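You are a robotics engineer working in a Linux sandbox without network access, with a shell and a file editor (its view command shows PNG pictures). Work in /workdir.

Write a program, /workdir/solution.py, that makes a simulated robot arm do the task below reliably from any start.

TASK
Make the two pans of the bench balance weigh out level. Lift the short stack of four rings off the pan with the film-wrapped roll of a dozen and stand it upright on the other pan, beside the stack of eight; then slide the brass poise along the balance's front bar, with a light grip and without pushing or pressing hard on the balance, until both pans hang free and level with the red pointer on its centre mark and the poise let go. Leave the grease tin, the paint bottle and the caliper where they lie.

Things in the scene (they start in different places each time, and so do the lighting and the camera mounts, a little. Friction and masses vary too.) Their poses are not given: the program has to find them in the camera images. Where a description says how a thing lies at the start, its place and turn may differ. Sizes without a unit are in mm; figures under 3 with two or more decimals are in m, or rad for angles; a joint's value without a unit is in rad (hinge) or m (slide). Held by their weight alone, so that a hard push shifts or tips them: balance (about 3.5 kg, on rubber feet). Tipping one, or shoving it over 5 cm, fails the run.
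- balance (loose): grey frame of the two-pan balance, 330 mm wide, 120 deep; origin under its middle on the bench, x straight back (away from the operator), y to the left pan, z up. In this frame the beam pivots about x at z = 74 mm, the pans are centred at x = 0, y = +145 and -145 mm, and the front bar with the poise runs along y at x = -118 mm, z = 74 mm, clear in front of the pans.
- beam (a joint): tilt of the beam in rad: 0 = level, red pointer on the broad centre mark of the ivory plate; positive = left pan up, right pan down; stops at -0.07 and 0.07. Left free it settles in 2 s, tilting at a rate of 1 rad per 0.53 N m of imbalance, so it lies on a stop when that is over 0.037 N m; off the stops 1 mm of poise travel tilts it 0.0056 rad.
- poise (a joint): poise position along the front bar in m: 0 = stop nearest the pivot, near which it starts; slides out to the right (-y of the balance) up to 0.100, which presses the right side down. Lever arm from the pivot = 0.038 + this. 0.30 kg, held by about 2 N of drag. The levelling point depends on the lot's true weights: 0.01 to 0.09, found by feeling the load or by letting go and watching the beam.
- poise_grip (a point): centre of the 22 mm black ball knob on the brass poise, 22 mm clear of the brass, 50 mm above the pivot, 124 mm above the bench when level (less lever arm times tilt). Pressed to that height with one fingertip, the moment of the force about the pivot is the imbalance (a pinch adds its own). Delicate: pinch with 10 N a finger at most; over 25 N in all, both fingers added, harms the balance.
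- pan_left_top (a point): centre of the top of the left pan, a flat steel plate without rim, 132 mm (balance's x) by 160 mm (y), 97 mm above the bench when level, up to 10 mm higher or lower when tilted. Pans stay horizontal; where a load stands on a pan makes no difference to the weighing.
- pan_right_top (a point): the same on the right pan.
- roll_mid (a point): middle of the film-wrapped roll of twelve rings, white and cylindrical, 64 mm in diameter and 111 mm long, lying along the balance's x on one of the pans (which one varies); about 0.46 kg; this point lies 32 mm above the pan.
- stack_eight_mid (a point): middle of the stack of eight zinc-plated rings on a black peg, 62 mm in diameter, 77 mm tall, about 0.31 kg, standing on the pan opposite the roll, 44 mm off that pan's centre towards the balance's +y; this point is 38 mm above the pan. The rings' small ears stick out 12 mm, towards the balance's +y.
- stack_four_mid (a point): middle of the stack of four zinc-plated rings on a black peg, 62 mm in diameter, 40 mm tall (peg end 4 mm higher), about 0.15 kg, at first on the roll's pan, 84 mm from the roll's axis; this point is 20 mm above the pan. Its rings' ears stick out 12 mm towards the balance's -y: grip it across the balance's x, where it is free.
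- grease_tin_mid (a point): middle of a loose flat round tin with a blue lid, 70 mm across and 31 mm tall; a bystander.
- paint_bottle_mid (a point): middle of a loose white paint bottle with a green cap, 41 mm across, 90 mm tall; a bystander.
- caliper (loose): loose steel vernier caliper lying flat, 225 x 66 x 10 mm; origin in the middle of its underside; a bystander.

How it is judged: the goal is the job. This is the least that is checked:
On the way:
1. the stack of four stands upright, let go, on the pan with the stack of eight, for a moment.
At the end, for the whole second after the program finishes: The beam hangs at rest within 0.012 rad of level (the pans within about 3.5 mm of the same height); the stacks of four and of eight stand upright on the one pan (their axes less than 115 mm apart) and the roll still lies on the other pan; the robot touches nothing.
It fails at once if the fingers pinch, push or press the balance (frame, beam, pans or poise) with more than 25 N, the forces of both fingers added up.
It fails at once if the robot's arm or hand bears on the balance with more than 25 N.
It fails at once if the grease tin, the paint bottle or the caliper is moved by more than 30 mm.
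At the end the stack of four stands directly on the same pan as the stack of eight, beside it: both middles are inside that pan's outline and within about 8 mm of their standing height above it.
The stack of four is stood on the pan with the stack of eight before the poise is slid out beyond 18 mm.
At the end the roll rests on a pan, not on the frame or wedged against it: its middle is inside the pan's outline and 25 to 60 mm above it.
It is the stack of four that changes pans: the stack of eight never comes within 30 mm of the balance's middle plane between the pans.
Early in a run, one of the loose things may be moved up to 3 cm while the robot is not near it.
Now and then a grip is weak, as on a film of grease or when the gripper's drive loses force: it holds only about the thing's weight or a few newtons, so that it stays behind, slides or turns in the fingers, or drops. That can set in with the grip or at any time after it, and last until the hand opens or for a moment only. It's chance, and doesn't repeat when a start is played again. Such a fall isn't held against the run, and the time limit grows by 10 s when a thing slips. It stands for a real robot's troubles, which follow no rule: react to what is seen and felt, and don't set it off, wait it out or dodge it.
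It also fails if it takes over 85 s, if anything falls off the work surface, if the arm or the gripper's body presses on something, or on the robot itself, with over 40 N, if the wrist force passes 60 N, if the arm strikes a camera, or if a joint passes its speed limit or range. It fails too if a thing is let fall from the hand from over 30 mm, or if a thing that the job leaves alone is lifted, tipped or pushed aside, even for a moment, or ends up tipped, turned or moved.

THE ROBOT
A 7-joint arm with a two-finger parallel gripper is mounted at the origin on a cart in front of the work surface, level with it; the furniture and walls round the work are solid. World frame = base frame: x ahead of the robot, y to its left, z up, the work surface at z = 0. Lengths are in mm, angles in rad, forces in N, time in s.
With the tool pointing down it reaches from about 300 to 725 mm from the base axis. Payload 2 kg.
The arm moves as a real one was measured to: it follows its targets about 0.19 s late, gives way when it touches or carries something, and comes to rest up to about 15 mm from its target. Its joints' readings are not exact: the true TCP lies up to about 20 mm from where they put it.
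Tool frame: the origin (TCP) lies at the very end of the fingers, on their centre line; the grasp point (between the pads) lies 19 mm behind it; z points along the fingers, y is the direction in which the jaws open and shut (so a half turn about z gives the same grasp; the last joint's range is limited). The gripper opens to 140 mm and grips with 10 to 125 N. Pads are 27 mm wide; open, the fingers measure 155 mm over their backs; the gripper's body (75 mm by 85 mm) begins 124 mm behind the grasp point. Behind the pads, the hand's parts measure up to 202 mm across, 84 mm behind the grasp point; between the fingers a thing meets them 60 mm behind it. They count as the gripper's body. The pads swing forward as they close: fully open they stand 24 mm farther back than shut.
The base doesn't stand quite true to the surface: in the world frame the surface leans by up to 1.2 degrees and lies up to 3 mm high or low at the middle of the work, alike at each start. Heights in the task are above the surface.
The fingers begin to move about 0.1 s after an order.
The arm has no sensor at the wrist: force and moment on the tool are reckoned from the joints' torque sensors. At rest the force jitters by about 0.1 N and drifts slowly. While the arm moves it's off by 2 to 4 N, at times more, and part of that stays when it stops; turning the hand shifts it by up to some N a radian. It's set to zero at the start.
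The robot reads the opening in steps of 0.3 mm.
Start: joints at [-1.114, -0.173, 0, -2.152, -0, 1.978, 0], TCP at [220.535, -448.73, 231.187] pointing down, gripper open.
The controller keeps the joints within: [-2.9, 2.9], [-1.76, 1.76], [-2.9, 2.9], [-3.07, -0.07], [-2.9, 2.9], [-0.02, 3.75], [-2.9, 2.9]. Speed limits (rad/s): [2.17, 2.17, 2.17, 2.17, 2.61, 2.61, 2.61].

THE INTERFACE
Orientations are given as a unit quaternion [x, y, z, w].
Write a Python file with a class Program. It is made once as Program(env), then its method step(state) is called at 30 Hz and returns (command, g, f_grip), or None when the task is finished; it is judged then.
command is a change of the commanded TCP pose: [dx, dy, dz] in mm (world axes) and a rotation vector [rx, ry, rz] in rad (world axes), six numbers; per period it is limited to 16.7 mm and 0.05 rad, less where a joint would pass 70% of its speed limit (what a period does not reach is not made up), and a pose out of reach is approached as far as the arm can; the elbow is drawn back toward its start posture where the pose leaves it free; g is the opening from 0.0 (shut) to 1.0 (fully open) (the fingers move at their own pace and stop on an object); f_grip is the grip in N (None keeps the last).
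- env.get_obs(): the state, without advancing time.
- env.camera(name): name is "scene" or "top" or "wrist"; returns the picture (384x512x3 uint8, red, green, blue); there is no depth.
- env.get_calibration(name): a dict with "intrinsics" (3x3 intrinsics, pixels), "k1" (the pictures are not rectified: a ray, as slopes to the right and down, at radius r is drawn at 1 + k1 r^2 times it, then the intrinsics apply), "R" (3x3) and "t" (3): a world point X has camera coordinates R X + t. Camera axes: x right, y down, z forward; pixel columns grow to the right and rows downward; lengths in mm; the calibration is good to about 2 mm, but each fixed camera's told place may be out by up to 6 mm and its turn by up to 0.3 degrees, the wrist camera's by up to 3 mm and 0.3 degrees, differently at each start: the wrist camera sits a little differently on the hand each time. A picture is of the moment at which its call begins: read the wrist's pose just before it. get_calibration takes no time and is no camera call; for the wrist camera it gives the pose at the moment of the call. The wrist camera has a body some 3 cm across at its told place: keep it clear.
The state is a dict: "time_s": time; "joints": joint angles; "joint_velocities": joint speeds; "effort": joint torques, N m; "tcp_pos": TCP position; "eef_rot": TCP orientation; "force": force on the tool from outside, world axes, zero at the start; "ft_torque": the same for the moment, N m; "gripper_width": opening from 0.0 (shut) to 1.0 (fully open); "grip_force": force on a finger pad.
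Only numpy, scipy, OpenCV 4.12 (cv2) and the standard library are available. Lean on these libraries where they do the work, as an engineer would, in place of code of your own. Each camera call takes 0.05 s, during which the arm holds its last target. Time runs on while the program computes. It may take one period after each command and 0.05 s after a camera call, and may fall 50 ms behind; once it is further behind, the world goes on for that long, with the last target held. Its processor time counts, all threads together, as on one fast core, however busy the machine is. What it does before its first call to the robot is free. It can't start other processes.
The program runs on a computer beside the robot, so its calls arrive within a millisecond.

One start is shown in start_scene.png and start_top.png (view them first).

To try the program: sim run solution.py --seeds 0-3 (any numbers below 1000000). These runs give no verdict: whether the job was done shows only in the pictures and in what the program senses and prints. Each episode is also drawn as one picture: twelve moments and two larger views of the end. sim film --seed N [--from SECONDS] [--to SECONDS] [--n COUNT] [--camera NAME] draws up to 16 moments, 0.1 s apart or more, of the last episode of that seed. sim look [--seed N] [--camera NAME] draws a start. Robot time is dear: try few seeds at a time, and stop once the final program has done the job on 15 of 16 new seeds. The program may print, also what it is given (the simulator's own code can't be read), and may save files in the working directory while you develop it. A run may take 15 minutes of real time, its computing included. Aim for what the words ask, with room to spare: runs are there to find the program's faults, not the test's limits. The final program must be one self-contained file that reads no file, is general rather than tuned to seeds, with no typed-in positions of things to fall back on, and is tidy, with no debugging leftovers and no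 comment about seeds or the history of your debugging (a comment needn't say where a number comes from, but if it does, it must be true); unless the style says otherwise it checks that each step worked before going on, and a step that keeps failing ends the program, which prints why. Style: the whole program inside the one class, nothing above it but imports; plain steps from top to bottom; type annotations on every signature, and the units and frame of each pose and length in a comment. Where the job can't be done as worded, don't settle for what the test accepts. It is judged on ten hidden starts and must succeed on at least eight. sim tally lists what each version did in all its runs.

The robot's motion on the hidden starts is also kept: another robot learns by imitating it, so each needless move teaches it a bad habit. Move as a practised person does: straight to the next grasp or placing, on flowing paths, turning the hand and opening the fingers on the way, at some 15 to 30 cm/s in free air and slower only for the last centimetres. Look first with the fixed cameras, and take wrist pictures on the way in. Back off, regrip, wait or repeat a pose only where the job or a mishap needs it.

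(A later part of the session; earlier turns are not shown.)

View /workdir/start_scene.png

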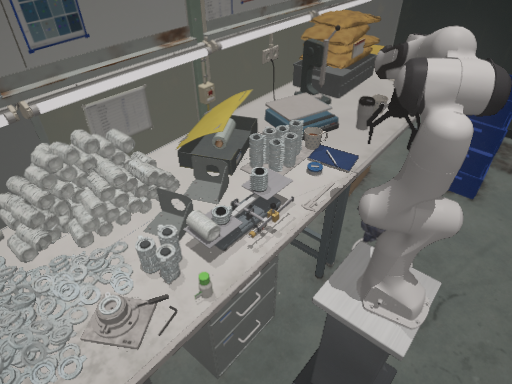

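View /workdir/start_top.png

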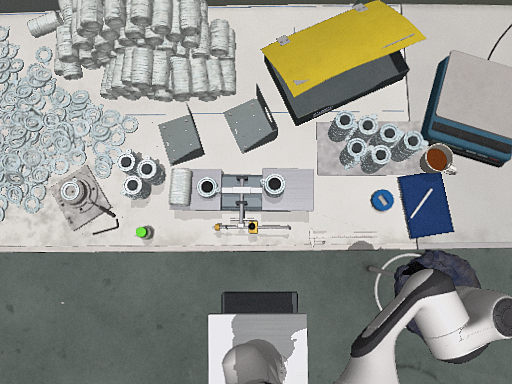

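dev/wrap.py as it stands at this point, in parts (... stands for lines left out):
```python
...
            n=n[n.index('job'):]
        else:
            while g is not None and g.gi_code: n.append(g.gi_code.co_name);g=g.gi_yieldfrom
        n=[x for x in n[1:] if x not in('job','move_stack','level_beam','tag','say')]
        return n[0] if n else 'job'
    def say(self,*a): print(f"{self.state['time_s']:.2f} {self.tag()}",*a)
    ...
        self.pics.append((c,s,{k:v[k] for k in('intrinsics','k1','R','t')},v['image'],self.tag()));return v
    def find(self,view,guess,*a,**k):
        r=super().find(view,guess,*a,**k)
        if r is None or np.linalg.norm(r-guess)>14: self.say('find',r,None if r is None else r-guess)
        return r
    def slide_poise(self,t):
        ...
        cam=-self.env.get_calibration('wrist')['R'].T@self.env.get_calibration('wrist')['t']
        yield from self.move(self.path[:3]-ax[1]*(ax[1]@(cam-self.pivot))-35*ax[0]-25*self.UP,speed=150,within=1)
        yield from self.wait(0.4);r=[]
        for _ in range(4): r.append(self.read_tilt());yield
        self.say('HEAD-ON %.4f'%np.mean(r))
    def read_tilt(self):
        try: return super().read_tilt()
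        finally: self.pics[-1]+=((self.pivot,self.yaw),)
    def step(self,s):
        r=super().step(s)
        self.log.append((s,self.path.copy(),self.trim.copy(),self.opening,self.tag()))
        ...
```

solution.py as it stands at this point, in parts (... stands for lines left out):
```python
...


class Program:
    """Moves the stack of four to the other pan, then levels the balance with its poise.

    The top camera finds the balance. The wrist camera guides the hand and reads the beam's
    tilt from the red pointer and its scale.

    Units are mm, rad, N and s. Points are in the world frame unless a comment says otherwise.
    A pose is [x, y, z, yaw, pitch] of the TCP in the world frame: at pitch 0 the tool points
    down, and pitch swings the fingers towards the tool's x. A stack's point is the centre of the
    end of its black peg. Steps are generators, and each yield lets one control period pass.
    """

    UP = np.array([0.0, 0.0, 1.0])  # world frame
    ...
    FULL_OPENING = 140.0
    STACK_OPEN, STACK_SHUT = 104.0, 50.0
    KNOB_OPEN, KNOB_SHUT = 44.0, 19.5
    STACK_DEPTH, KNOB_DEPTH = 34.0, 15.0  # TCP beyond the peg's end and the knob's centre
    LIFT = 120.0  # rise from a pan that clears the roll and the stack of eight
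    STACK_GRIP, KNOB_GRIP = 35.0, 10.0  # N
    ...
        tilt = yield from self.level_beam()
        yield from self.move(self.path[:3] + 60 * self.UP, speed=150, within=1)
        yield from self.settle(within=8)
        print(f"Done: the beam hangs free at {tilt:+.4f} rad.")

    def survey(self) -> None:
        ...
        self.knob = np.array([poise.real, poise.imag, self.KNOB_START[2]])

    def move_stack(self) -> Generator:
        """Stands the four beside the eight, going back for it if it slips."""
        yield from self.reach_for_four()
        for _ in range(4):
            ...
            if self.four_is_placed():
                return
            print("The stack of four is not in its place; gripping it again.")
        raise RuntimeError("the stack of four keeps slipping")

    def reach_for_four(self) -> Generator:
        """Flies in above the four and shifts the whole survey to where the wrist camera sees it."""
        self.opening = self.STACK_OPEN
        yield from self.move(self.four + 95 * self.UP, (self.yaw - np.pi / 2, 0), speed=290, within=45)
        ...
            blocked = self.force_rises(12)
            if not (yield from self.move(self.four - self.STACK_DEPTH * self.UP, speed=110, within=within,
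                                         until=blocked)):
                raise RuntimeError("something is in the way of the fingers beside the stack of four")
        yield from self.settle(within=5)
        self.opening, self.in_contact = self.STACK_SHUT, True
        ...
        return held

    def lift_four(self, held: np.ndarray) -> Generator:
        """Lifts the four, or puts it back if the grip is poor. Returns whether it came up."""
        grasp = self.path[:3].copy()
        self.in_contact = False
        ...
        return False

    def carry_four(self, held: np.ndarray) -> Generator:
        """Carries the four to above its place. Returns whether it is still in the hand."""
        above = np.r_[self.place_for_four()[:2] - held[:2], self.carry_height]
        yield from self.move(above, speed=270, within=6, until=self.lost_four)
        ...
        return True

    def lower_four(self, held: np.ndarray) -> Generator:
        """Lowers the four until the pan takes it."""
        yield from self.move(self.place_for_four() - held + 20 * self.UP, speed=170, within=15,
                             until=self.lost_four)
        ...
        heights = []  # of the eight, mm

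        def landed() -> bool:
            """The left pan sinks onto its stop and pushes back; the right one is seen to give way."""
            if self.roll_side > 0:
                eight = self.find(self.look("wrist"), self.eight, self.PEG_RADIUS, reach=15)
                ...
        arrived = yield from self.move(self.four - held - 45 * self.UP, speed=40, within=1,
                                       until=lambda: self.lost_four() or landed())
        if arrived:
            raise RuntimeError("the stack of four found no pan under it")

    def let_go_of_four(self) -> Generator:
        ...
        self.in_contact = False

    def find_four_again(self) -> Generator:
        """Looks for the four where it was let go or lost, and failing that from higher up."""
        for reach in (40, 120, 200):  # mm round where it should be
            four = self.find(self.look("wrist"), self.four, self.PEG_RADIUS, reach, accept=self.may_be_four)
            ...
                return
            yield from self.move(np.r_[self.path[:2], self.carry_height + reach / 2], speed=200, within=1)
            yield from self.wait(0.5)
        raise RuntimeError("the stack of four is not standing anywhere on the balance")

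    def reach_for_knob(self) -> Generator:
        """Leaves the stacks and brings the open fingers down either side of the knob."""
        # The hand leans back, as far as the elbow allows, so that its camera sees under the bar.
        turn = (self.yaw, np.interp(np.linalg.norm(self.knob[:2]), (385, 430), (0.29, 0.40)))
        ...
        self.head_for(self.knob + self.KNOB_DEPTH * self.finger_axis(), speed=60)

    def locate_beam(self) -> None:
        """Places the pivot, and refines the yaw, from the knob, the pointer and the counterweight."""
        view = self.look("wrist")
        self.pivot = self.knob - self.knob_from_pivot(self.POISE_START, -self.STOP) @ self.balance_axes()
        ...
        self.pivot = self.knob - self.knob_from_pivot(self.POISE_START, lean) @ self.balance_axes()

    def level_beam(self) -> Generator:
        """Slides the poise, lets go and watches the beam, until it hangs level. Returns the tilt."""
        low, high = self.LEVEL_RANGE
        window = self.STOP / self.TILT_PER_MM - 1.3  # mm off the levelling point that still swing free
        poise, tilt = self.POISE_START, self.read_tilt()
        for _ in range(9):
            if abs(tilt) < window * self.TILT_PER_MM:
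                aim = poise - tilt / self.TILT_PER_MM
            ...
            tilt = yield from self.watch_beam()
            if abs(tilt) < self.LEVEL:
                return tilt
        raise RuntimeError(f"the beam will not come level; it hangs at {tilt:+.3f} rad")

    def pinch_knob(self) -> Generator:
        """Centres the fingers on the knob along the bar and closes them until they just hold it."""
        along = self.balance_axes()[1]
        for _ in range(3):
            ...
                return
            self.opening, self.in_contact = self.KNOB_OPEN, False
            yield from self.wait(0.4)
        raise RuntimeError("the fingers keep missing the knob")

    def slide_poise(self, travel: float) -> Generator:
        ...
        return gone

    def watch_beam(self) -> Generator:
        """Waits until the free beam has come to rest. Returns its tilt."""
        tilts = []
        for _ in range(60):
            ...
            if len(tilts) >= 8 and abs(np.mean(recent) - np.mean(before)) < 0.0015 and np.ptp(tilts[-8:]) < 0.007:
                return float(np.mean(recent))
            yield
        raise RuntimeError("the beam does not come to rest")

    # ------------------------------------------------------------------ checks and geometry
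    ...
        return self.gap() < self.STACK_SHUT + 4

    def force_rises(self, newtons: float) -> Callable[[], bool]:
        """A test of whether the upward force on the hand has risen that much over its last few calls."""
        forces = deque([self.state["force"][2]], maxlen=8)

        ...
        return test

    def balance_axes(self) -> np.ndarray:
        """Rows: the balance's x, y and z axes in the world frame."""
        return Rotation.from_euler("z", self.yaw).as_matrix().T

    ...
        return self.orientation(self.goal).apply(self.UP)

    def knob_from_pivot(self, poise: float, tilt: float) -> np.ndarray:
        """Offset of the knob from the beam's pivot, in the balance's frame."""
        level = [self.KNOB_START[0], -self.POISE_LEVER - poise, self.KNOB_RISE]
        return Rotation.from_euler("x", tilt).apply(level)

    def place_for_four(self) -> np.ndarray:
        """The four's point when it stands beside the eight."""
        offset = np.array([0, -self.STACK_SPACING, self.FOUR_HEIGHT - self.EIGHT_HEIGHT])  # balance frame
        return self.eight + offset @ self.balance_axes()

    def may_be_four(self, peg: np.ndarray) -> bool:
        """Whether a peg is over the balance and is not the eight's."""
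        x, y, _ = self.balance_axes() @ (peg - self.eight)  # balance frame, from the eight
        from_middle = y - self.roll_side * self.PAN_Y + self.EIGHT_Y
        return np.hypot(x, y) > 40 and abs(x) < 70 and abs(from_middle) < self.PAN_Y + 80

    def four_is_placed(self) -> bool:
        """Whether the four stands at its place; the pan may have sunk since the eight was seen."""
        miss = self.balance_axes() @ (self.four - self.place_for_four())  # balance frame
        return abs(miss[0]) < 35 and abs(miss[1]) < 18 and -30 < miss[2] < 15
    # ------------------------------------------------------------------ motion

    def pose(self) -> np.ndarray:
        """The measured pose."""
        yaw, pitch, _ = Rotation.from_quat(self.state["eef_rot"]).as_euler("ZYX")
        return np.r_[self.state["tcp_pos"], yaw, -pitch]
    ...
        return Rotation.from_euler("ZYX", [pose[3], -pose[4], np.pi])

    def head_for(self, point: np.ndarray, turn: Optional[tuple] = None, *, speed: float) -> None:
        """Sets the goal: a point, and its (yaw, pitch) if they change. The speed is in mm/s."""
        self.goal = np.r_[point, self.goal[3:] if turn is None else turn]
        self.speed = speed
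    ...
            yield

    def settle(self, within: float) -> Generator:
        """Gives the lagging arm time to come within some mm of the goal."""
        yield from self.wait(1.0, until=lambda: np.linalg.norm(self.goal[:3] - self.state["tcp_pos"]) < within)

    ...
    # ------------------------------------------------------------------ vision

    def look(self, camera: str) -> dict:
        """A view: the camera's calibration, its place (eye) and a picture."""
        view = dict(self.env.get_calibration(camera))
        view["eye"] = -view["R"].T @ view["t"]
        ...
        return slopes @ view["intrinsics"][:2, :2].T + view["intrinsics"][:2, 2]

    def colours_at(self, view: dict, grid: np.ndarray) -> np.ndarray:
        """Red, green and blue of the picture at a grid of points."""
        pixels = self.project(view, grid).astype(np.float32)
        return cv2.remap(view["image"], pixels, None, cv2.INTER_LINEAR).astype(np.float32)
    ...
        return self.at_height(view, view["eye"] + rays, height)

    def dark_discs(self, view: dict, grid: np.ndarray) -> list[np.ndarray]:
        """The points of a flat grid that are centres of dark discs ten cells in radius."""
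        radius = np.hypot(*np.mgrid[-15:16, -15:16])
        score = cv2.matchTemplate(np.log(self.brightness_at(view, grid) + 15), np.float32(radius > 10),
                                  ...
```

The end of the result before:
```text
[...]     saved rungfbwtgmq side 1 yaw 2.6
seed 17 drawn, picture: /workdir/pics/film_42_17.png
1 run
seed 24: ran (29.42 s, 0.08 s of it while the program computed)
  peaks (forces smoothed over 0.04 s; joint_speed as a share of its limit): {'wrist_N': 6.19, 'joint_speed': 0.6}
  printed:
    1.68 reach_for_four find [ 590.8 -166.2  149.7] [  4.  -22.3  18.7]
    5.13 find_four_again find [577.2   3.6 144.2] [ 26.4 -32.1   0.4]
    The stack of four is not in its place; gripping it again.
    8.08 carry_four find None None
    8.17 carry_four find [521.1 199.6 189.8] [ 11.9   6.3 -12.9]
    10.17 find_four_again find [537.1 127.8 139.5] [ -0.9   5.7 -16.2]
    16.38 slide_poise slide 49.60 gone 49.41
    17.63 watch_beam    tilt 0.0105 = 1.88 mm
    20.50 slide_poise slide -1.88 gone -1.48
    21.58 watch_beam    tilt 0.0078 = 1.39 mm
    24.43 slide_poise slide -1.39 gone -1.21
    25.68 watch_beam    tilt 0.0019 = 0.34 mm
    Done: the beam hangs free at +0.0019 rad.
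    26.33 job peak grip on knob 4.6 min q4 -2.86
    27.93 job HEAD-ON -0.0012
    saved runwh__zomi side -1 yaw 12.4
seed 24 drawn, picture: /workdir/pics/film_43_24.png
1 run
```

View /workdir/pics/film_42_17.png

View /workdir/pics/film_43_24.png

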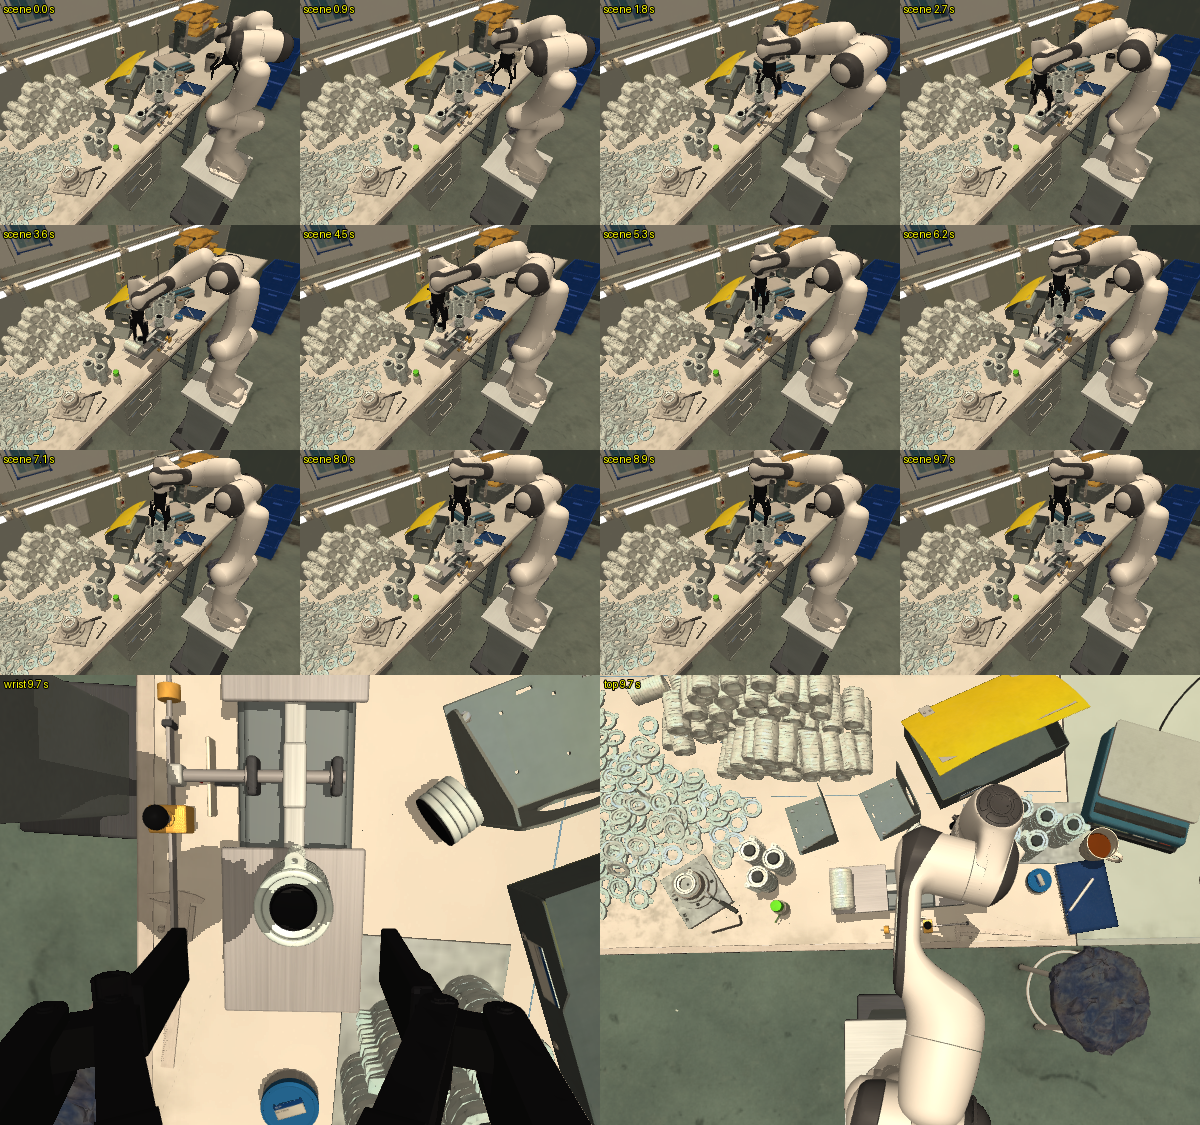

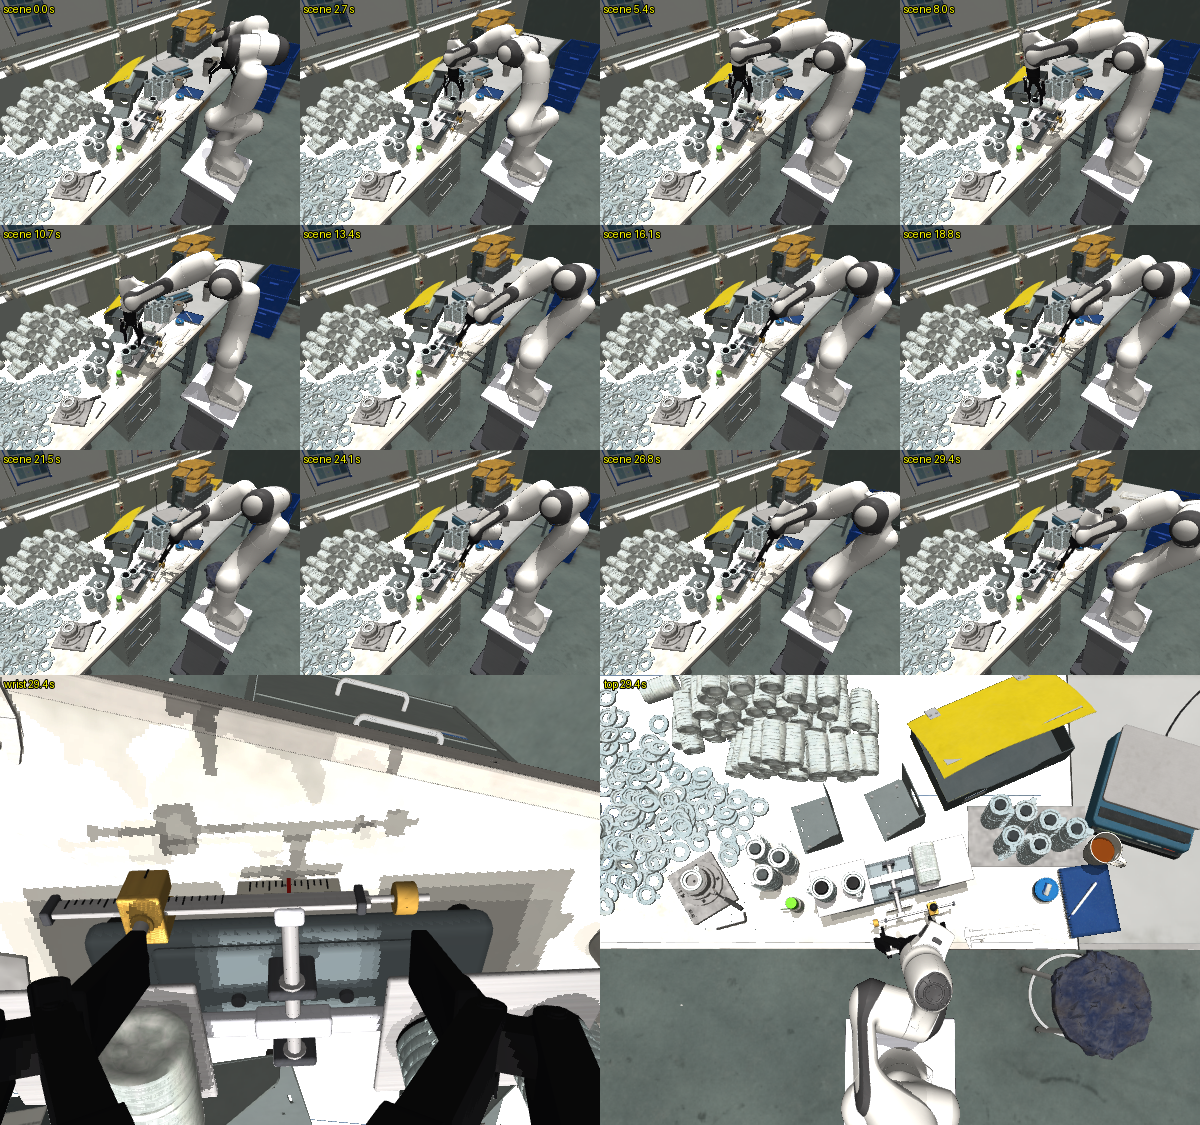

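```bash
cd /workdir; cat > solution.py <<'E'
import itertools
from collections import deque
from typing import Any, Callable, Generator, Optional

import cv2
import numpy as np
from scipy.ndimage import gaussian_filter1d, grey_closing, maximum_filter
from scipy.optimize import least_squares
from scipy.spatial.transform import Rotation


class Program:
    """Moves the stack of four to the other pan, then levels the balance with its poise.

    The top camera finds the balance. The wrist camera guides the hand and reads the beam's
    tilt from the red pointer and its scale.

    Units are mm, rad, N and s. Points are in the world frame unless a comment says otherwise.
    A pose is [x, y, z, yaw, pitch] of the TCP in the world frame: at pitch 0 the tool points
    down, and pitch swings the fingers towards the tool's x. A stack's point is the centre of the
    end of its black peg. Steps are generators, and each yield lets one control period pass.
    """

    UP = np.array([0.0, 0.0, 1.0])  # world frame

    # The balance and its loads: mm, in the balance's frame.
    PAN_Y, PAN_HALF_LENGTH = 145.0, 80.0  # centre of the left pan, and half its size along y
    PAN_Z, PAN_SWING = 97.0, 10.0  # top of a level pan, and its rise or fall to a stop
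    FOUR_Y, EIGHT_Y = -42.0, 44.0  # the stacks at the start, from their pans' centres
    FOUR_HEIGHT, EIGHT_HEIGHT = 44.0, 77.0  # peg ends above the pan
    STACK_SPACING = 82.0  # the four is stood this far from the eight, along -y
    PEG_RADIUS, KNOB_RADIUS = 18.0, 11.0
    KNOB_START = np.array([-118.0, -42.0, 124.0])  # about where the knob is at first
    KNOB_RISE = 50.0  # knob above the pivot
    COUNTERWEIGHT = np.array([-118.0, 74.0, 74.0])  # brass nut on the front bar's left end
    POINTER_X = -100.0  # the pointer hangs down from the pivot's axis
    SCALE_X, MARK_SPACING = -91.0, 5.0  # face of the ivory plate, and its marks along y
    SCALE_DROP = 59.0  # from the pivot down to the band in which the scale is read
    POISE_LEVER = 38.0  # from the pivot to the poise on its inner stop
    POISE_START, POISE_TRAVEL = 2.0, 100.0  # along the bar, from the inner stop
    LEVEL_RANGE = (10.0, 90.0)  # where the levelling point can lie, from the inner stop

    # The beam: rad, positive with the left pan up.
    STOP = 0.07
    TILT_PER_MM = 0.0056  # for each mm of poise travel
    LEVEL = 0.004  # taken as level

    # The hand: mm. Openings are the gap between the pads.
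    FULL_OPENING = 140.0
    STACK_OPEN, STACK_RELEASE, STACK_SHUT = 104.0, 90.0, 50.0
    KNOB_OPEN, KNOB_SHUT = 44.0, 19.5
    STACK_DEPTH, KNOB_DEPTH = 34.0, 15.0  # TCP beyond the peg's end and the knob's centre
    LIFT = 120.0  # rise from a pan that clears the roll and the stack of eight
    STACK_GRIP, KNOB_GRIP = 35.0, 10.0  # N

    # Motion.
    PERIOD, LAG = 1 / 30, 0.22  # s
    ACCELERATION = 900.0  # mm/s^2
    POSE_TO_MM = np.array([1.0, 1.0, 1.0, 200.0, 200.0])  # weighs a rad of turn against mm of travel

    def __init__(self, env: Any) -> None:
        self.env = env
        self.state = env.get_obs()

        # What is known of the scene, filled in by the steps.
        self.roll_side = 0  # +1 with the roll on the left pan, -1 on the right
        self.yaw = 0.0  # rad, of the balance in the world frame
        self.four, self.eight, self.knob, self.pivot = np.zeros((4, 3))  # points, mm, world frame
        self.carry_height = 0.0  # mm, world z of the TCP while it carries the four
        self.side_error = 0.0  # mm by which the wrist camera misplaces things along the tool's -y

        # The hand's motion.
        self.goal = self.pose()  # pose it is heading for
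        self.path = self.pose()  # pose on the smooth path to the goal
        self.target = self.pose()  # pose last commanded
        self.trim = np.zeros(5)  # pose offset that makes up for the arm's resting error
        self.velocity, self.speed = np.zeros(5), 0.0  # of the path and its limit, mm/s
        self.sent = deque([(self.state["time_s"], self.target)], maxlen=15)
        self.in_contact = False
        self.opening, self.grip = self.FULL_OPENING, self.STACK_GRIP
        self.script = self.job()

    def step(self, state: dict) -> Optional[tuple[np.ndarray, float, float]]:
        elapsed = float(np.clip(state["time_s"] - self.state["time_s"], self.PERIOD, 0.1))
        self.state = state
        try:
            next(self.script)
        except StopIteration:
            return None
        except RuntimeError as reason:
            print(f"Stopped: {reason}.")
            return None
        return self.command(elapsed), self.opening / self.FULL_OPENING, self.grip

    # ------------------------------------------------------------------ the job

    def job(self) -> Generator:
        yield from self.keep_looking("top", "the balance", self.survey)
        yield from self.reach_for_four()
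        yield from self.move_four()
        yield from self.reach_for_knob()
        yield from self.keep_looking("wrist", "the pointer and the counterweight", self.locate_beam)
        tilt = yield from self.level_beam()
        yield from self.move(self.path[:3] + 60 * self.UP, speed=150, within=1)
        yield from self.settle(within=8)
        print(f"Done: the beam hangs free at {tilt:+.4f} rad.")

    def survey(self, view: dict) -> Optional[float]:
        """Finds the balance from above: two pegs with the brass parts in front. Returns its yaw."""
        reachable = np.stack(np.meshgrid(np.arange(300, 780, 1.8), np.arange(-450, 450, 1.8), 160.0), -1)
        pegs = self.dark_discs(view, reachable[:, :, 0])
        brass = self.brass_parts(view, self.COUNTERWEIGHT[2])[:, :2] @ [1, 1j]
        if len(pegs) < 2 or len(brass) < 2:
            return None

        fits = []  # places on the bench are complex numbers here, x + iy in mm
        for (a, b), side in itertools.product(itertools.permutations(pegs, 2), (1, -1)):
            four = self.at_height(view, a, self.PAN_Z - self.PAN_SWING + self.FOUR_HEIGHT)
            eight = self.at_height(view, b, self.PAN_Z + self.PAN_SWING + self.EIGHT_HEIGHT)
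            model = np.array([[0, side * self.PAN_Y + self.FOUR_Y], [0, -side * self.PAN_Y + self.EIGHT_Y],
                              self.KNOB_START[:2], self.COUNTERWEIGHT[:2]]) @ [1, 1j]  # balance frame
            stacks = np.array([four[:2], eight[:2]]) @ [1, 1j]
            turn = np.exp(1j * np.angle((stacks[0] - stacks[1]) / (model[0] - model[1])))
            expected = stacks.mean() + turn * (model - model[:2].mean())
            seen = np.r_[stacks, [brass[np.abs(brass - place).argmin()] for place in expected[2:]]]
            yaw = np.angle(np.vdot(model - model.mean(), seen - seen.mean()))
            misfit = np.abs(seen - seen.mean() - np.exp(1j * yaw) * (model - model.mean())).max()  # mm
            fits.append((misfit, side, yaw, four, eight, seen[2]))
        misfit, self.roll_side, self.yaw, self.four, self.eight, poise = min(fits, key=lambda fit: fit[0])
        self.knob = np.array([poise.real, poise.imag, self.KNOB_START[2]])
        return self.yaw if misfit < 25 else None

    def reach_for_four(self) -> Generator:
        """Flies in above the four and shifts the whole survey to where the wrist camera sees it."""
        self.opening = self.STACK_OPEN
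        yield from self.move(self.four + 95 * self.UP, (self.yaw - np.pi / 2, 0), speed=290, within=45)
        four = yield from self.sight(self.four, "the stack of four")
        shift = four - self.four
        self.four, self.eight, self.knob = four, self.eight + shift, self.knob + shift
        self.carry_height = four[2] - self.STACK_DEPTH + self.LIFT

    def move_four(self) -> Generator:
        """Stands the four beside the eight, going back for it if it slips."""
        for _ in range(4):
            held = yield from self.grip_four()
            if held is not None and (yield from self.lift_four(held)) and (yield from self.carry_four(held)):
                yield from self.lower_four(held)
            yield from self.let_go(self.STACK_RELEASE)
            yield from self.find_four_again()
            if self.four_is_placed():
                return
            print("The stack of four is not in its place.")
        raise RuntimeError("the stack of four keeps slipping")

    def grip_four(self) -> Generator:
        """Comes down round the four and grips it. Returns its offset from the TCP (world), or None."""
        self.opening = self.STACK_OPEN
        yield from self.move(self.four + 15 * self.UP, speed=200, within=12)
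        for within in (6, 1):
            self.four = yield from self.sight(self.four, "the stack of four")
            arrived = yield from self.move(self.four - self.STACK_DEPTH * self.UP, speed=110, within=within,
                                           until=self.force_rises(12))
            if not arrived:
                raise RuntimeError("something is in the way of the fingers beside the stack of four")
        yield from self.settle(within=5)
        self.opening, self.in_contact = self.STACK_SHUT, True
        yield from self.wait(0.7, until=self.holds_four)
        if not self.holds_four():
            return None
        self.four = yield from self.sight(self.four, "the stack of four")
        held = self.four - self.state["tcp_pos"]
        self.side_error = held @ self.balance_axes()[0]  # the jaws have centred the stack
        return held

    def lift_four(self, held: np.ndarray) -> Generator:
        """Lifts the four, or puts it back if the grip is poor. Returns whether it came up."""
        grasp = self.path[:3].copy()
        self.in_contact = False
        yield from self.move(np.r_[grasp[:2], self.carry_height], speed=220, within=30,
                             until=lambda: not self.holds_four())
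        if self.lost_four():
            return False
        expected = self.state["tcp_pos"] + held
        four = self.find(self.look("wrist"), expected, reach=20)
        if self.holds_four() and four is not None and np.linalg.norm(four - expected) < 6:
            return True
        self.in_contact = True
        yield from self.move(grasp + 2 * self.UP, speed=90, within=1, until=self.lost_four)
        yield from self.wait(self.LAG, until=self.lost_four)
        return False

    def carry_four(self, held: np.ndarray) -> Generator:
        """Carries the four to above its place. Returns whether it is still in the hand."""
        above = np.r_[self.place_for_four()[:2] - held[:2], self.carry_height]
        yield from self.move(above, speed=270, within=6, until=self.lost_four)
        if self.lost_four():
            self.four = np.r_[self.state["tcp_pos"][:2], self.four[2]]  # where it has fallen
            return False
        eight = yield from self.sight(self.eight, "the stack of eight")
        self.eight, self.knob = eight, self.knob + np.r_[(eight - self.eight)[:2], 0]
        return True

    def lower_four(self, held: np.ndarray) -> Generator:
        """Lowers the four until the pan takes it."""
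        yield from self.move(self.place_for_four() - held + 20 * self.UP, speed=170, within=15,
                             until=self.lost_four)
        self.eight = yield from self.sight(self.eight, "the stack of eight")
        self.four = self.place_for_four()
        yield from self.move(self.four - held + 12 * self.UP, speed=90, within=3, until=self.lost_four)
        pushed_back = self.force_rises(4)
        heights = []  # mm, world z of the eight

        def landed() -> bool:
            """The left pan sinks onto its stop and pushes back; the right one is seen to give way."""
            if self.roll_side > 0:
                eight = self.find(self.look("wrist"), self.eight, reach=15)
                if eight is not None:
                    heights.append(eight[2])
            return pushed_back() or (len(heights) > 0 and heights[-1] < max(heights) - 2)

        self.in_contact = True
        arrived = yield from self.move(self.four - held - 45 * self.UP, speed=40, within=1,
                                       until=lambda: self.lost_four() or landed())
        if arrived:
            raise RuntimeError("the stack of four found no pan under it")

    def find_four_again(self) -> Generator:
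        """Looks for the four where it was let go or lost, and failing that from higher up."""
        for reach in (45, 120, 200):  # mm round where it should be
            if reach > 45:
                yield from self.move(np.r_[self.path[:2], self.carry_height + reach / 3], speed=200, within=1)
                yield from self.wait(0.5)
            four = self.find(self.look("wrist"), self.four, reach, accept=self.may_be_four)
            if four is not None:
                self.four = four
                return
        raise RuntimeError("the stack of four is not standing anywhere on the balance")

    def reach_for_knob(self) -> Generator:
        """Leaves the stacks and brings the open fingers down either side of the knob."""
        # The hand leans back, as far as the elbow allows, so that its camera sees under the bar.
        turn = (self.yaw, np.interp(np.linalg.norm(self.knob[:2]), (385, 430), (0.29, 0.40)))
        clear = self.eight[2] + 25  # mm, world z above both stacks
        above = np.r_[self.knob[:2], clear]
        yield from self.move(np.r_[self.path[:2], clear], speed=220, within=30)
        yield from self.move(above, turn, speed=280, within=280)
        self.opening, self.grip = self.KNOB_OPEN, self.KNOB_GRIP
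        yield from self.move(above, speed=280, within=30)
        self.knob = yield from self.sight(self.knob, "the knob", ball=True)
        yield from self.move(self.knob + 25 * self.UP, speed=170, within=10)
        self.knob = yield from self.sight(self.knob, "the knob", ball=True)
        yield from self.move(self.knob + self.KNOB_DEPTH * self.finger_axis(), speed=90, within=2)
        yield from self.settle(within=12)
        self.knob = yield from self.sight(self.knob, "the knob", ball=True)
        self.head_for(self.knob + self.KNOB_DEPTH * self.finger_axis(), speed=60)

    def locate_beam(self, view: dict) -> Optional[np.ndarray]:
        """Refines the yaw from the knob, the pointer and the counterweight. Returns the pivot."""
        self.pivot = self.pivot_under_knob(-self.STOP)
        pointer = self.find_pointer(view)
        if pointer is None:
            return None
        _, _, lean = pointer
        to_nut = Rotation.from_euler("x", lean).apply(self.COUNTERWEIGHT - self.KNOB_START)  # balance frame
        expected = self.knob + to_nut @ self.balance_axes()
        brass = self.brass_parts(view, expected[2])
        misses = np.linalg.norm(brass - expected, axis=1)
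        if not np.any(misses < 35):
            return None
        bar = brass[misses.argmin()] - self.knob
        self.yaw = np.arctan2(-bar[0], bar[1])
        self.pivot = self.pivot_under_knob(lean)
        return self.pivot

    def level_beam(self) -> Generator:
        """Slides the poise, lets go and watches the beam, until it hangs level. Returns the tilt.

        A free beam tells how far off the poise is. One on a stop tells only which way, and the
        poise then goes to the middle of the range that is left.
        """
        low, high = self.LEVEL_RANGE
        window = self.STOP / self.TILT_PER_MM - 1.3  # mm off the levelling point, clear of the stops
        poise = self.POISE_START
        tilt = yield from self.read_tilt()
        for _ in range(9):
            if abs(tilt) < window * self.TILT_PER_MM:
                aim = poise - tilt / self.TILT_PER_MM
            elif tilt < 0:
                low = poise + window
                aim = max((low + high) / 2, low)
            else:
                high = poise - window
                aim = min((low + high) / 2, high)
            yield from self.pinch_knob()
            poise += yield from self.slide_poise(np.clip(aim, 3, self.POISE_TRAVEL - 3) - poise)
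            yield from self.let_go(self.KNOB_OPEN, keep_height=True)
            tilt = yield from self.watch_beam()
            if abs(tilt) < self.LEVEL:
                return tilt
        raise RuntimeError(f"the beam will not come level; it hangs at {tilt:+.3f} rad")

    def pinch_knob(self) -> Generator:
        """Centres the fingers on the knob along the bar and closes them until they just hold it."""
        along = self.balance_axes()[1]
        for _ in range(3):
            between_pads = self.state["tcp_pos"] - self.KNOB_DEPTH * self.finger_axis()
            knob = yield from self.sight(between_pads, "the knob", ball=True)
            centre = knob @ along - self.side_error  # mm along the bar
            self.head_for(self.goal[:3] + (centre - self.goal[:3] @ along) * along, speed=60)
            yield from self.wait(0.6, until=lambda: abs(centre - self.state["tcp_pos"] @ along) < 3)
            self.opening = 2 * self.KNOB_RADIUS + 6
            while self.opening > self.KNOB_SHUT and self.state["grip_force"] < 2:
                self.in_contact = self.opening < 2 * self.KNOB_RADIUS + 1
                self.opening -= 0.125 if self.in_contact else 1.0
                yield
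            if self.gap() > self.KNOB_SHUT + 0.8:
                return
            yield from self.let_go(self.KNOB_OPEN, keep_height=True)
        raise RuntimeError("the fingers keep missing the knob")

    def slide_poise(self, travel: float) -> Generator:
        """Slides the pinched poise outwards by travel (mm along the bar). Returns how far it went.

        The arm yields to the drag and the knob swings with the beam, so the progress is taken
        from the measured TCP and tilt rather than from the commanded path.
        """
        outwards, sign = -self.balance_axes()[1], np.sign(travel)
        start, rest_force = self.state["tcp_pos"], self.state["force"]
        start_tilt = yield from self.read_tilt()
        stroke = abs(travel) + 20  # mm, the most that is commanded
        beyond = self.path[:3] + sign * stroke * outwards
        yield from self.move(beyond, speed=40, within=stroke - 3.5)  # takes up the arm's give
        while True:
            tilt = yield from self.read_tilt()
            gone = (self.state["tcp_pos"] - start) @ outwards - self.KNOB_RISE * (tilt - start_tilt)
            remaining = (travel - gone) * sign
            stuck = np.linalg.norm(self.state["force"] - rest_force) > 11
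            if remaining < 0.5 or stuck or np.allclose(self.path[:3], beyond, atol=1):
                return gone
            self.head_for(beyond, speed=np.clip(1.7 * remaining, 6, 100))
            yield

    def watch_beam(self) -> Generator:
        """Waits until the free beam has come to rest. Returns its tilt."""
        tilts = []
        for _ in range(60):
            tilts.append((yield from self.read_tilt()))
            if len(tilts) >= 8:
                before, recent = np.mean(tilts[-8:-4]), np.mean(tilts[-4:])
                if abs(recent - before) < 0.0015 and np.ptp(tilts[-8:]) < 0.007:
                    return float(recent)
            yield
        raise RuntimeError("the beam does not come to rest")

    # ------------------------------------------------------------------ checks and geometry

    def gap(self) -> float:
        """The measured opening, mm."""
        return self.state["gripper_width"] * self.FULL_OPENING

    def lost_four(self) -> bool:
        return self.gap() < self.STACK_SHUT + 4

    def holds_four(self) -> bool:
        return not self.lost_four() and self.state["grip_force"] > 0.5 * self.STACK_GRIP

    def force_rises(self, newtons: float) -> Callable[[], bool]:
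        """A test of whether the upward force on the hand has risen that much over its last few calls."""
        forces = deque([self.state["force"][2]], maxlen=8)

        def test() -> bool:
            forces.append(self.state["force"][2])
            return forces[-1] - min(forces) > newtons

        return test

    def balance_axes(self) -> np.ndarray:
        """Rows: the balance's x, y and z axes in the world frame."""
        return Rotation.from_euler("z", self.yaw).as_matrix().T

    def finger_axis(self) -> np.ndarray:
        """The world direction in which the fingers point at the goal."""
        return self.orientation(self.goal).apply(self.UP)

    def pivot_under_knob(self, tilt: float) -> np.ndarray:
        """The beam's pivot, given the knob at its starting place on a beam with that tilt."""
        level = [self.KNOB_START[0], -self.POISE_LEVER - self.POISE_START, self.KNOB_RISE]  # balance frame
        return self.knob - Rotation.from_euler("x", tilt).apply(level) @ self.balance_axes()

    def place_for_four(self) -> np.ndarray:
        """The four's point when it stands beside the eight."""
        offset = np.array([0, -self.STACK_SPACING, self.FOUR_HEIGHT - self.EIGHT_HEIGHT])  # balance frame
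        return self.eight + offset @ self.balance_axes()

    def may_be_four(self, peg: np.ndarray) -> bool:
        """Whether a peg is over the balance and is not the eight's."""
        x, y, _ = self.balance_axes() @ (peg - self.eight)  # mm from the eight, balance frame
        from_middle = y - self.roll_side * self.PAN_Y + self.EIGHT_Y
        return np.hypot(x, y) > 40 and abs(x) < 70 and abs(from_middle) < self.PAN_Y + self.PAN_HALF_LENGTH

    def four_is_placed(self) -> bool:
        """Whether the four stands at its place; the pan may have sunk since the eight was seen."""
        miss = self.balance_axes() @ (self.four - self.place_for_four())  # mm, balance frame
        return abs(miss[0]) < 35 and abs(miss[1]) < 18 and -30 < miss[2] < 15

    # ------------------------------------------------------------------ motion

    def pose(self) -> np.ndarray:
        """The measured pose."""
        yaw, pitch, _ = Rotation.from_quat(self.state["eef_rot"]).as_euler("ZYX")
        return np.r_[self.state["tcp_pos"], yaw, -pitch]

    def orientation(self, pose: np.ndarray) -> Rotation:
        """The tool's orientation at a pose, world frame."""
        return Rotation.from_euler("ZYX", [pose[3], -pose[4], np.pi])

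    def head_for(self, point: np.ndarray, turn: Optional[tuple] = None, *, speed: float) -> None:
        """Sets the goal: a point, and its (yaw, pitch) if they change. The speed is in mm/s."""
        self.goal = np.r_[point, self.goal[3:] if turn is None else turn]
        self.speed = speed

    def move(self, point: np.ndarray, turn: Optional[tuple] = None, *, speed: float, within: float,
             until: Callable[[], bool] = lambda: False) -> Generator:
        """Heads for a point and hands over to the next step, still moving, within some mm of it.

        Returns whether the path got there before until() came true.
        """
        self.head_for(point, turn, speed=speed)
        while np.linalg.norm((self.goal - self.path) * self.POSE_TO_MM) > within:
            if until():
                return False
            yield
        return True

    def let_go(self, opening: float, keep_height: bool = False) -> Generator:
        """Ends the path where the hand is, which unloads what it holds, and opens to some mm."""
        here = self.state["tcp_pos"]
        self.path = np.r_[here[:2], self.path[2] if keep_height else here[2], self.path[3:]]
        self.goal, self.velocity = self.path.copy(), np.zeros(5)
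        self.opening = opening
        yield from self.wait(1.5, until=lambda: self.gap() > opening - 8)
        if self.gap() <= opening - 8:
            raise RuntimeError("the fingers do not open")
        self.in_contact = False

    def wait(self, seconds: float, until: Callable[[], bool] = lambda: False) -> Generator:
        end = self.state["time_s"] + seconds
        while self.state["time_s"] < end and not until():
            yield

    def settle(self, within: float) -> Generator:
        """Gives the lagging arm time to come within some mm of the goal."""
        yield from self.wait(1.0, lambda: np.linalg.norm(self.goal[:3] - self.state["tcp_pos"]) < within)

    def command(self, elapsed: float) -> np.ndarray:
        """Advances the path by the elapsed time. Returns the change of the commanded pose (world)."""
        to_go = (self.goal - self.path) * self.POSE_TO_MM
        distance = np.linalg.norm(to_go) + 1e-9
        speed = min(self.speed, np.sqrt(self.ACCELERATION * distance), distance / 0.1)
        change = to_go * speed / distance - self.velocity
        self.velocity = self.velocity + change / max(1, np.linalg.norm(change) / (self.ACCELERATION * elapsed))
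        self.path = self.path + self.velocity * elapsed / self.POSE_TO_MM

        # In free air, learn the arm's resting error along the axes on which it is nearly still.
        if not self.in_contact:
            times, targets = map(np.array, zip(*self.sent))
            due = np.array([np.interp(self.state["time_s"] - self.LAG, times, axis) for axis in targets.T])
            pace = np.abs(self.target - due) * self.POSE_TO_MM / self.LAG  # mm/s
            stillness = 1 / (1 + (pace / 50) ** 2 + (pace.max() / 150) ** 2)
            self.trim = self.trim + (due - self.pose() - self.trim) * 4 * elapsed * stillness
            self.trim = np.clip(self.trim * self.POSE_TO_MM, -16, 16) / self.POSE_TO_MM

        delta = self.path + self.trim - self.target
        delta /= max(1, np.linalg.norm(delta[:3]) / 14, np.linalg.norm(delta[3:]) / 0.048)  # a period's limits
        turn = self.orientation(self.target + delta) * self.orientation(self.target).inv()
        self.target = self.target + delta
        self.sent.append((self.env.get_obs()["time_s"], self.target))
        return np.r_[delta[:3], turn.as_rotvec()]

    # ------------------------------------------------------------------ pictures

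    def look(self, camera: str) -> dict:
        """A view: the camera's calibration, its place (eye) and a picture."""
        view = dict(self.env.get_calibration(camera))
        view["eye"] = -view["R"].T @ view["t"]
        view["image"] = self.env.camera(camera)
        return view

    def keep_looking(self, camera: str, name: str, read: Callable[[dict], Any]) -> Generator:
        """Takes pictures, the hand moving on, until read() makes something of one. Returns that."""
        for _ in range(15):
            result = read(self.look(camera))
            if result is not None:
                return result
            yield
        raise RuntimeError(f"the {camera} camera does not show {name}")

    def colours_at(self, view: dict, grid: np.ndarray) -> np.ndarray:
        """Red, green and blue of the picture at a grid of points."""
        in_camera = grid @ view["R"].T + view["t"]  # mm, camera frame
        slopes = in_camera[..., :2] / in_camera[..., 2:]
        slopes = slopes * (1 + view["k1"] * (slopes ** 2).sum(axis=-1, keepdims=True))
        pixels = slopes @ view["intrinsics"][:2, :2].T + view["intrinsics"][:2, 2]
        return cv2.remap(view["image"], pixels.astype(np.float32), None, cv2.INTER_LINEAR).astype(np.float32)

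    def at_height(self, view: dict, points: np.ndarray, height: float) -> np.ndarray:
        """Points moved along their lines of sight to a world height."""
        rays = points - view["eye"]
        return view["eye"] + rays * (height - view["eye"][2]) / rays[..., 2:]

    def brass_parts(self, view: dict, height: float) -> np.ndarray:
        """Centres of the brass-coloured patches, taken to lie at a world height."""
        mask = cv2.inRange(cv2.cvtColor(view["image"], cv2.COLOR_RGB2HSV), (13, 100, 45), (32, 255, 255))
        _, _, stats, centres = cv2.connectedComponentsWithStats(mask)
        pixels = centres[1:][stats[1:, cv2.CC_STAT_AREA] > 8]
        if len(pixels) == 0:
            return np.empty((0, 3))
        slopes = cv2.undistortPoints(pixels[:, None], view["intrinsics"], np.array([view["k1"], 0, 0, 0]))
        rays = cv2.convertPointsToHomogeneous(slopes)[:, 0] @ view["R"]
        return self.at_height(view, view["eye"] + rays, height)

    def dark_discs(self, view: dict, grid: np.ndarray) -> list[np.ndarray]:
        """The points of a flat grid that are centres of dark discs ten cells in radius."""
        radius = np.hypot(*np.mgrid[-15:16, -15:16])
        brightness = np.log(self.colours_at(view, grid).max(axis=-1) + 15)
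        score = cv2.matchTemplate(brightness, np.float32(radius > 10), cv2.TM_CCOEFF_NORMED,
                                  mask=np.float32(radius < 14))
        score = np.nan_to_num(score, posinf=0, neginf=0)
        return list(grid[15:-15, 15:-15][(score == maximum_filter(score, 15)) & (score > 0.65)])

    def find(self, view: dict, guess: np.ndarray, reach: float, ball: bool = False,
             accept: Callable[[np.ndarray], bool] = lambda point: True) -> Optional[np.ndarray]:
        """The peg end, or the ball knob, nearest a guess and within reach (mm) of its line of sight.

        Its apparent size gives its range.
        """
        radius = self.KNOB_RADIUS if ball else self.PEG_RADIUS
        axes = np.linalg.svd([guess - view["eye"]])[2][1:] if ball else np.eye(3)[:2]  # of its outline
        cells = int(10 * reach / radius) + 15
        ticks = np.arange(-cells, cells + 1) * radius / 10
        discs = self.dark_discs(view, guess + np.stack(np.meshgrid(ticks, ticks), -1) @ axes)
        discs = [disc for disc in discs if np.linalg.norm(disc - guess) < reach]

        angles = np.linspace(0, 2 * np.pi, 48, endpoint=False)
        spokes = np.c_[np.cos(angles), np.sin(angles)]
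        radii = np.linspace(0.7, 1.3, 61) * radius
        for disc in sorted(discs, key=lambda point: np.linalg.norm(point - guess))[:8]:
            profiles = self.colours_at(view, disc + (spokes[:, None] * radii[:, None]) @ axes).max(axis=-1)
            rim = spokes * radii[gaussian_filter1d(profiles, 2.5, order=1).argmax(axis=1), None]
            circle = least_squares(lambda c: np.linalg.norm(rim - c[:2], axis=1) - c[2], [0, 0, radius],
                                   loss="cauchy", f_scale=0.02 * radius, max_nfev=20)
            ray = disc + circle.x[:2] @ axes - view["eye"]
            blur = 0.3 * np.linalg.norm(ray) / view["intrinsics"][0, 0]  # mm by which a dark disc shrinks
            centre = view["eye"] + ray * radius / (circle.x[2] + blur)
            if np.mean(np.abs(circle.fun) < 0.05 * radius) >= 0.65 and accept(centre):
                return centre
        return None

    def sight(self, guess: np.ndarray, name: str, ball: bool = False) -> Generator:
        """Returns the point of the peg end or knob that the wrist camera sees near a guess."""
        def near_guess(view: dict) -> Optional[np.ndarray]:
            return self.find(view, guess, 65, ball, accept=lambda point: abs(point[2] - guess[2]) < 40)

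        return (yield from self.keep_looking("wrist", name, near_guess))

    # ------------------------------------------------------------------ the pointer and its scale
    # Lengths here are mm from the beam's pivot, in the balance's frame.

    def front_view(self, view: dict, x: float, ys: np.ndarray, zs: np.ndarray) -> np.ndarray:
        """Colours [z, y] on an upright plane across the front of the balance."""
        grid = np.stack(np.broadcast_arrays(x, ys, zs[:, None]), -1)
        return self.colours_at(view, self.pivot + grid @ self.balance_axes())

    def find_pointer(self, view: dict) -> Optional[tuple[float, float, float]]:
        """The y and z of the pointer's tip, and its lean (rad): the tilt plus the camera's own roll."""
        ys, zs = np.arange(-25, 25, 0.2), np.arange(-80, -25, 0.25)
        red, green, blue = cv2.split(self.front_view(view, self.POINTER_X, ys, zs))
        redness = red - green - np.abs(green - blue)  # nil for greys, tinted steel and brass
        if redness.max() < 25:
            return None
        redness = np.clip(redness - 0.4 * redness.max(), 0, None)
        weights = redness.sum(axis=1)
        rows = weights > 0.5 * weights.max()
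        tip_z = zs[rows].min()
        if zs[rows].max() - tip_z < 4:
            return None
        slope, tip_y = np.polyfit(zs[rows] - tip_z, (redness @ ys)[rows] / weights[rows], 1, w=weights[rows])
        return tip_y, tip_z, -slope

    def tilt_on_scale(self, view: dict) -> Optional[float]:
        """The beam's tilt (rad), from how far the pointer stands off the centre mark."""
        pointer = self.find_pointer(view)
        if pointer is None:
            return None
        tip_y, tip_z, lean = pointer
        below_tip = np.linspace(1, 6, 11)  # the band of the scale that is read
        pointer_y = tip_y + below_tip.mean() * lean

        # How much darker than the ivory the band is, leaving out the pointer and the poise.
        ys = pointer_y + np.arange(-40, 40, 0.2)
        band = self.front_view(view, self.SCALE_X, ys, tip_z - below_tip).mean(axis=0)
        grey = band.mean(axis=1) + 1
        darkness = 1 - grey / grey_closing(grey, 25)
        seen = ~maximum_filter(np.ptp(band, axis=1) > 0.45 * band.max(axis=1), 10)

        # The centre mark is where a comb of thirteen marks, the middle one broad, fits best.
        centres = pointer_y + np.arange(-6, 6, 0.04)
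        offsets = ys[seen] - centres[:, None]
        mark = np.clip(np.round(offsets / self.MARK_SPACING), -6, 6)
        combs = np.exp(-((offsets - mark * self.MARK_SPACING) / 1.1) ** 2) * np.where(mark == 0, 1.8, 1)
        fits = np.corrcoef(darkness[seen], combs)[0, 1:]
        return float(pointer_y - centres[fits.argmax()]) / self.SCALE_DROP if fits.max() > 0.35 else None

    def read_tilt(self) -> Generator:
        """Returns the beam's tilt (rad) as the wrist camera shows it now."""
        return (yield from self.keep_looking("wrist", "the pointer on its scale", self.tilt_on_scale))
E
python3 - <<'E'
s=open('dev/wrap.py').read()
s=s.replace("r.append(self.read_tilt());yield","r.append((yield from self.read_tilt()));yield")
s=s.replace("""    def read_tilt(self):
        try: return super().read_tilt()
        finally: self.pics[-1]+=((self.pivot,self.yaw),)
""","""    def tilt_on_scale(self,v):
        r=super().tilt_on_scale(v);self.pics[-1]+=((self.pivot,self.yaw),)
        if r is None:self.say('NO TILT')
        return r
""").replace("if r is None or np.linalg.norm(r-guess)>14","if r is None or np.linalg.norm(r-guess)>33").replace("'move_stack'","'move_four'")
open('dev/wrap.py','w').write(s)
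E
cat dev/wrap.py > dev/fault.py; cat >> dev/fault.py <<'E'
class Program(Logged):
    def head_for(self,p,turn=None,*,speed):
        if turn is not None and turn[1]>0: turn=(turn[0],0.29)
        super().head_for(p,turn,speed=speed)
E
sim run dev/fault.py --seeds 110; sim run dev/wrap.py --seeds 156; sim run dev/wrap.py --seeds 22;  sim run dev/wrap.py --seeds 25
```

```text
seed 110: ran (26.68 s)
  peaks (forces smoothed over 0.04 s; joint_speed as a share of its limit): {'wrist_N': 3.69, 'joint_speed': 0.45}
  printed:
    12.18 slide_poise slide 1.00 gone 0.58
    13.02 watch_beam    tilt 0.1008 = 18.01 mm
    13.70 slide_poise slide 0.42 gone -0.01
    14.53 watch_beam    tilt 0.1007 = 17.98 mm
    15.22 slide_poise slide 0.43 gone 0.01
    16.05 watch_beam    tilt 0.1015 = 18.13 mm
    16.73 slide_poise slide 0.42 gone 0.03
    17.57 watch_beam    tilt 0.1017 = 18.16 mm
    18.25 slide_poise slide 0.40 gone -0.01
    19.08 watch_beam    tilt 0.1017 = 18.16 mm
    19.77 slide_poise slide 0.41 gone -0.00
    20.60 watch_beam    tilt 0.1014 = 18.10 mm
    21.28 slide_poise slide 0.41 gone 0.06
    22.20 watch_beam    tilt 0.1017 = 18.16 mm
    22.88 slide_poise slide 0.35 gone -0.00
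    23.72 watch_beam    tilt 0.1000 = 17.86 mm
    24.40 slide_poise slide 0.36 gone -0.13
    25.23 watch_beam    tilt 0.1017 = 18.16 mm
    Stopped: the beam will not come level; it hangs at +0.102 rad.
    saved run9l2jp3wd side 1 yaw -6.8
seed 110 drawn, picture: /workdir/pics/film_44_110.png
1 run
seed 156: ran (24.8 s)
  peaks (forces smoothed over 0.04 s; joint_speed as a share of its limit): {'wrist_N': 5.67, 'joint_speed': 0.64}
  printed:
    4.50 carry_four find None None
    12.08 slide_poise slide 49.60 gone 49.52
    13.92 watch_beam    tilt -0.0602 = -10.74 mm
    16.10 slide_poise slide 10.74 gone 10.55
    17.52 watch_beam    tilt -0.0073 = -1.30 mm
    19.78 slide_poise slide 1.30 gone 0.82
    21.12 watch_beam    tilt 0.0029 = 0.51 mm
    Done: the beam hangs free at +0.0029 rad.
    21.73 job peak grip on knob 4.6 min q4 -2.89
    23.40 job HEAD-ON -0.0005
    saved runlzj3d1ns side -1 yaw 3.9
seed 156 drawn, picture: /workdir/pics/film_45_156.png
1 run
seed 22: ran (21.5 s)
  peaks (forces smoothed over 0.04 s; joint_speed as a share of its limit): {'wrist_N': 3.7, 'joint_speed': 0.63}
  printed:
    12.38 slide_poise slide 49.60 gone 49.37
    14.13 watch_beam    tilt 0.0590 = 10.53 mm
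    16.33 slide_poise slide -10.53 gone -10.33
    17.92 watch_beam    tilt -0.0000 = -0.00 mm
    Done: the beam hangs free at -0.0000 rad.
    18.57 job peak grip on knob 4.6 min q4 -2.71
    20.10 job HEAD-ON 0.0032
    saved runph73n_um side 1 yaw 31.9
seed 22 drawn, picture: /workdir/pics/film_46_22.png
1 run
seed 25: ran (21.22 s)
  peaks (forces smoothed over 0.04 s; joint_speed as a share of its limit): {'wrist_N': 8.07, 'joint_speed': 0.59}
  printed:
    4.87 carry_four find None None
    13.15 slide_poise slide 49.60 gone 49.19
    14.82 watch_beam    tilt -0.0253 = -4.51 mm
    16.70 slide_poise slide 4.51 gone 4.32
    17.53 watch_beam    tilt -0.0010 = -0.18 mm
    Done: the beam hangs free at -0.0010 rad.
    18.18 job peak grip on knob 4.4 min q4 -2.91
    19.82 job HEAD-ON -0.0000
    saved runrkkq25j5 side -1 yaw 3.3
seed 25 drawn, picture: /workdir/pics/film_47_25.png
1 run
```

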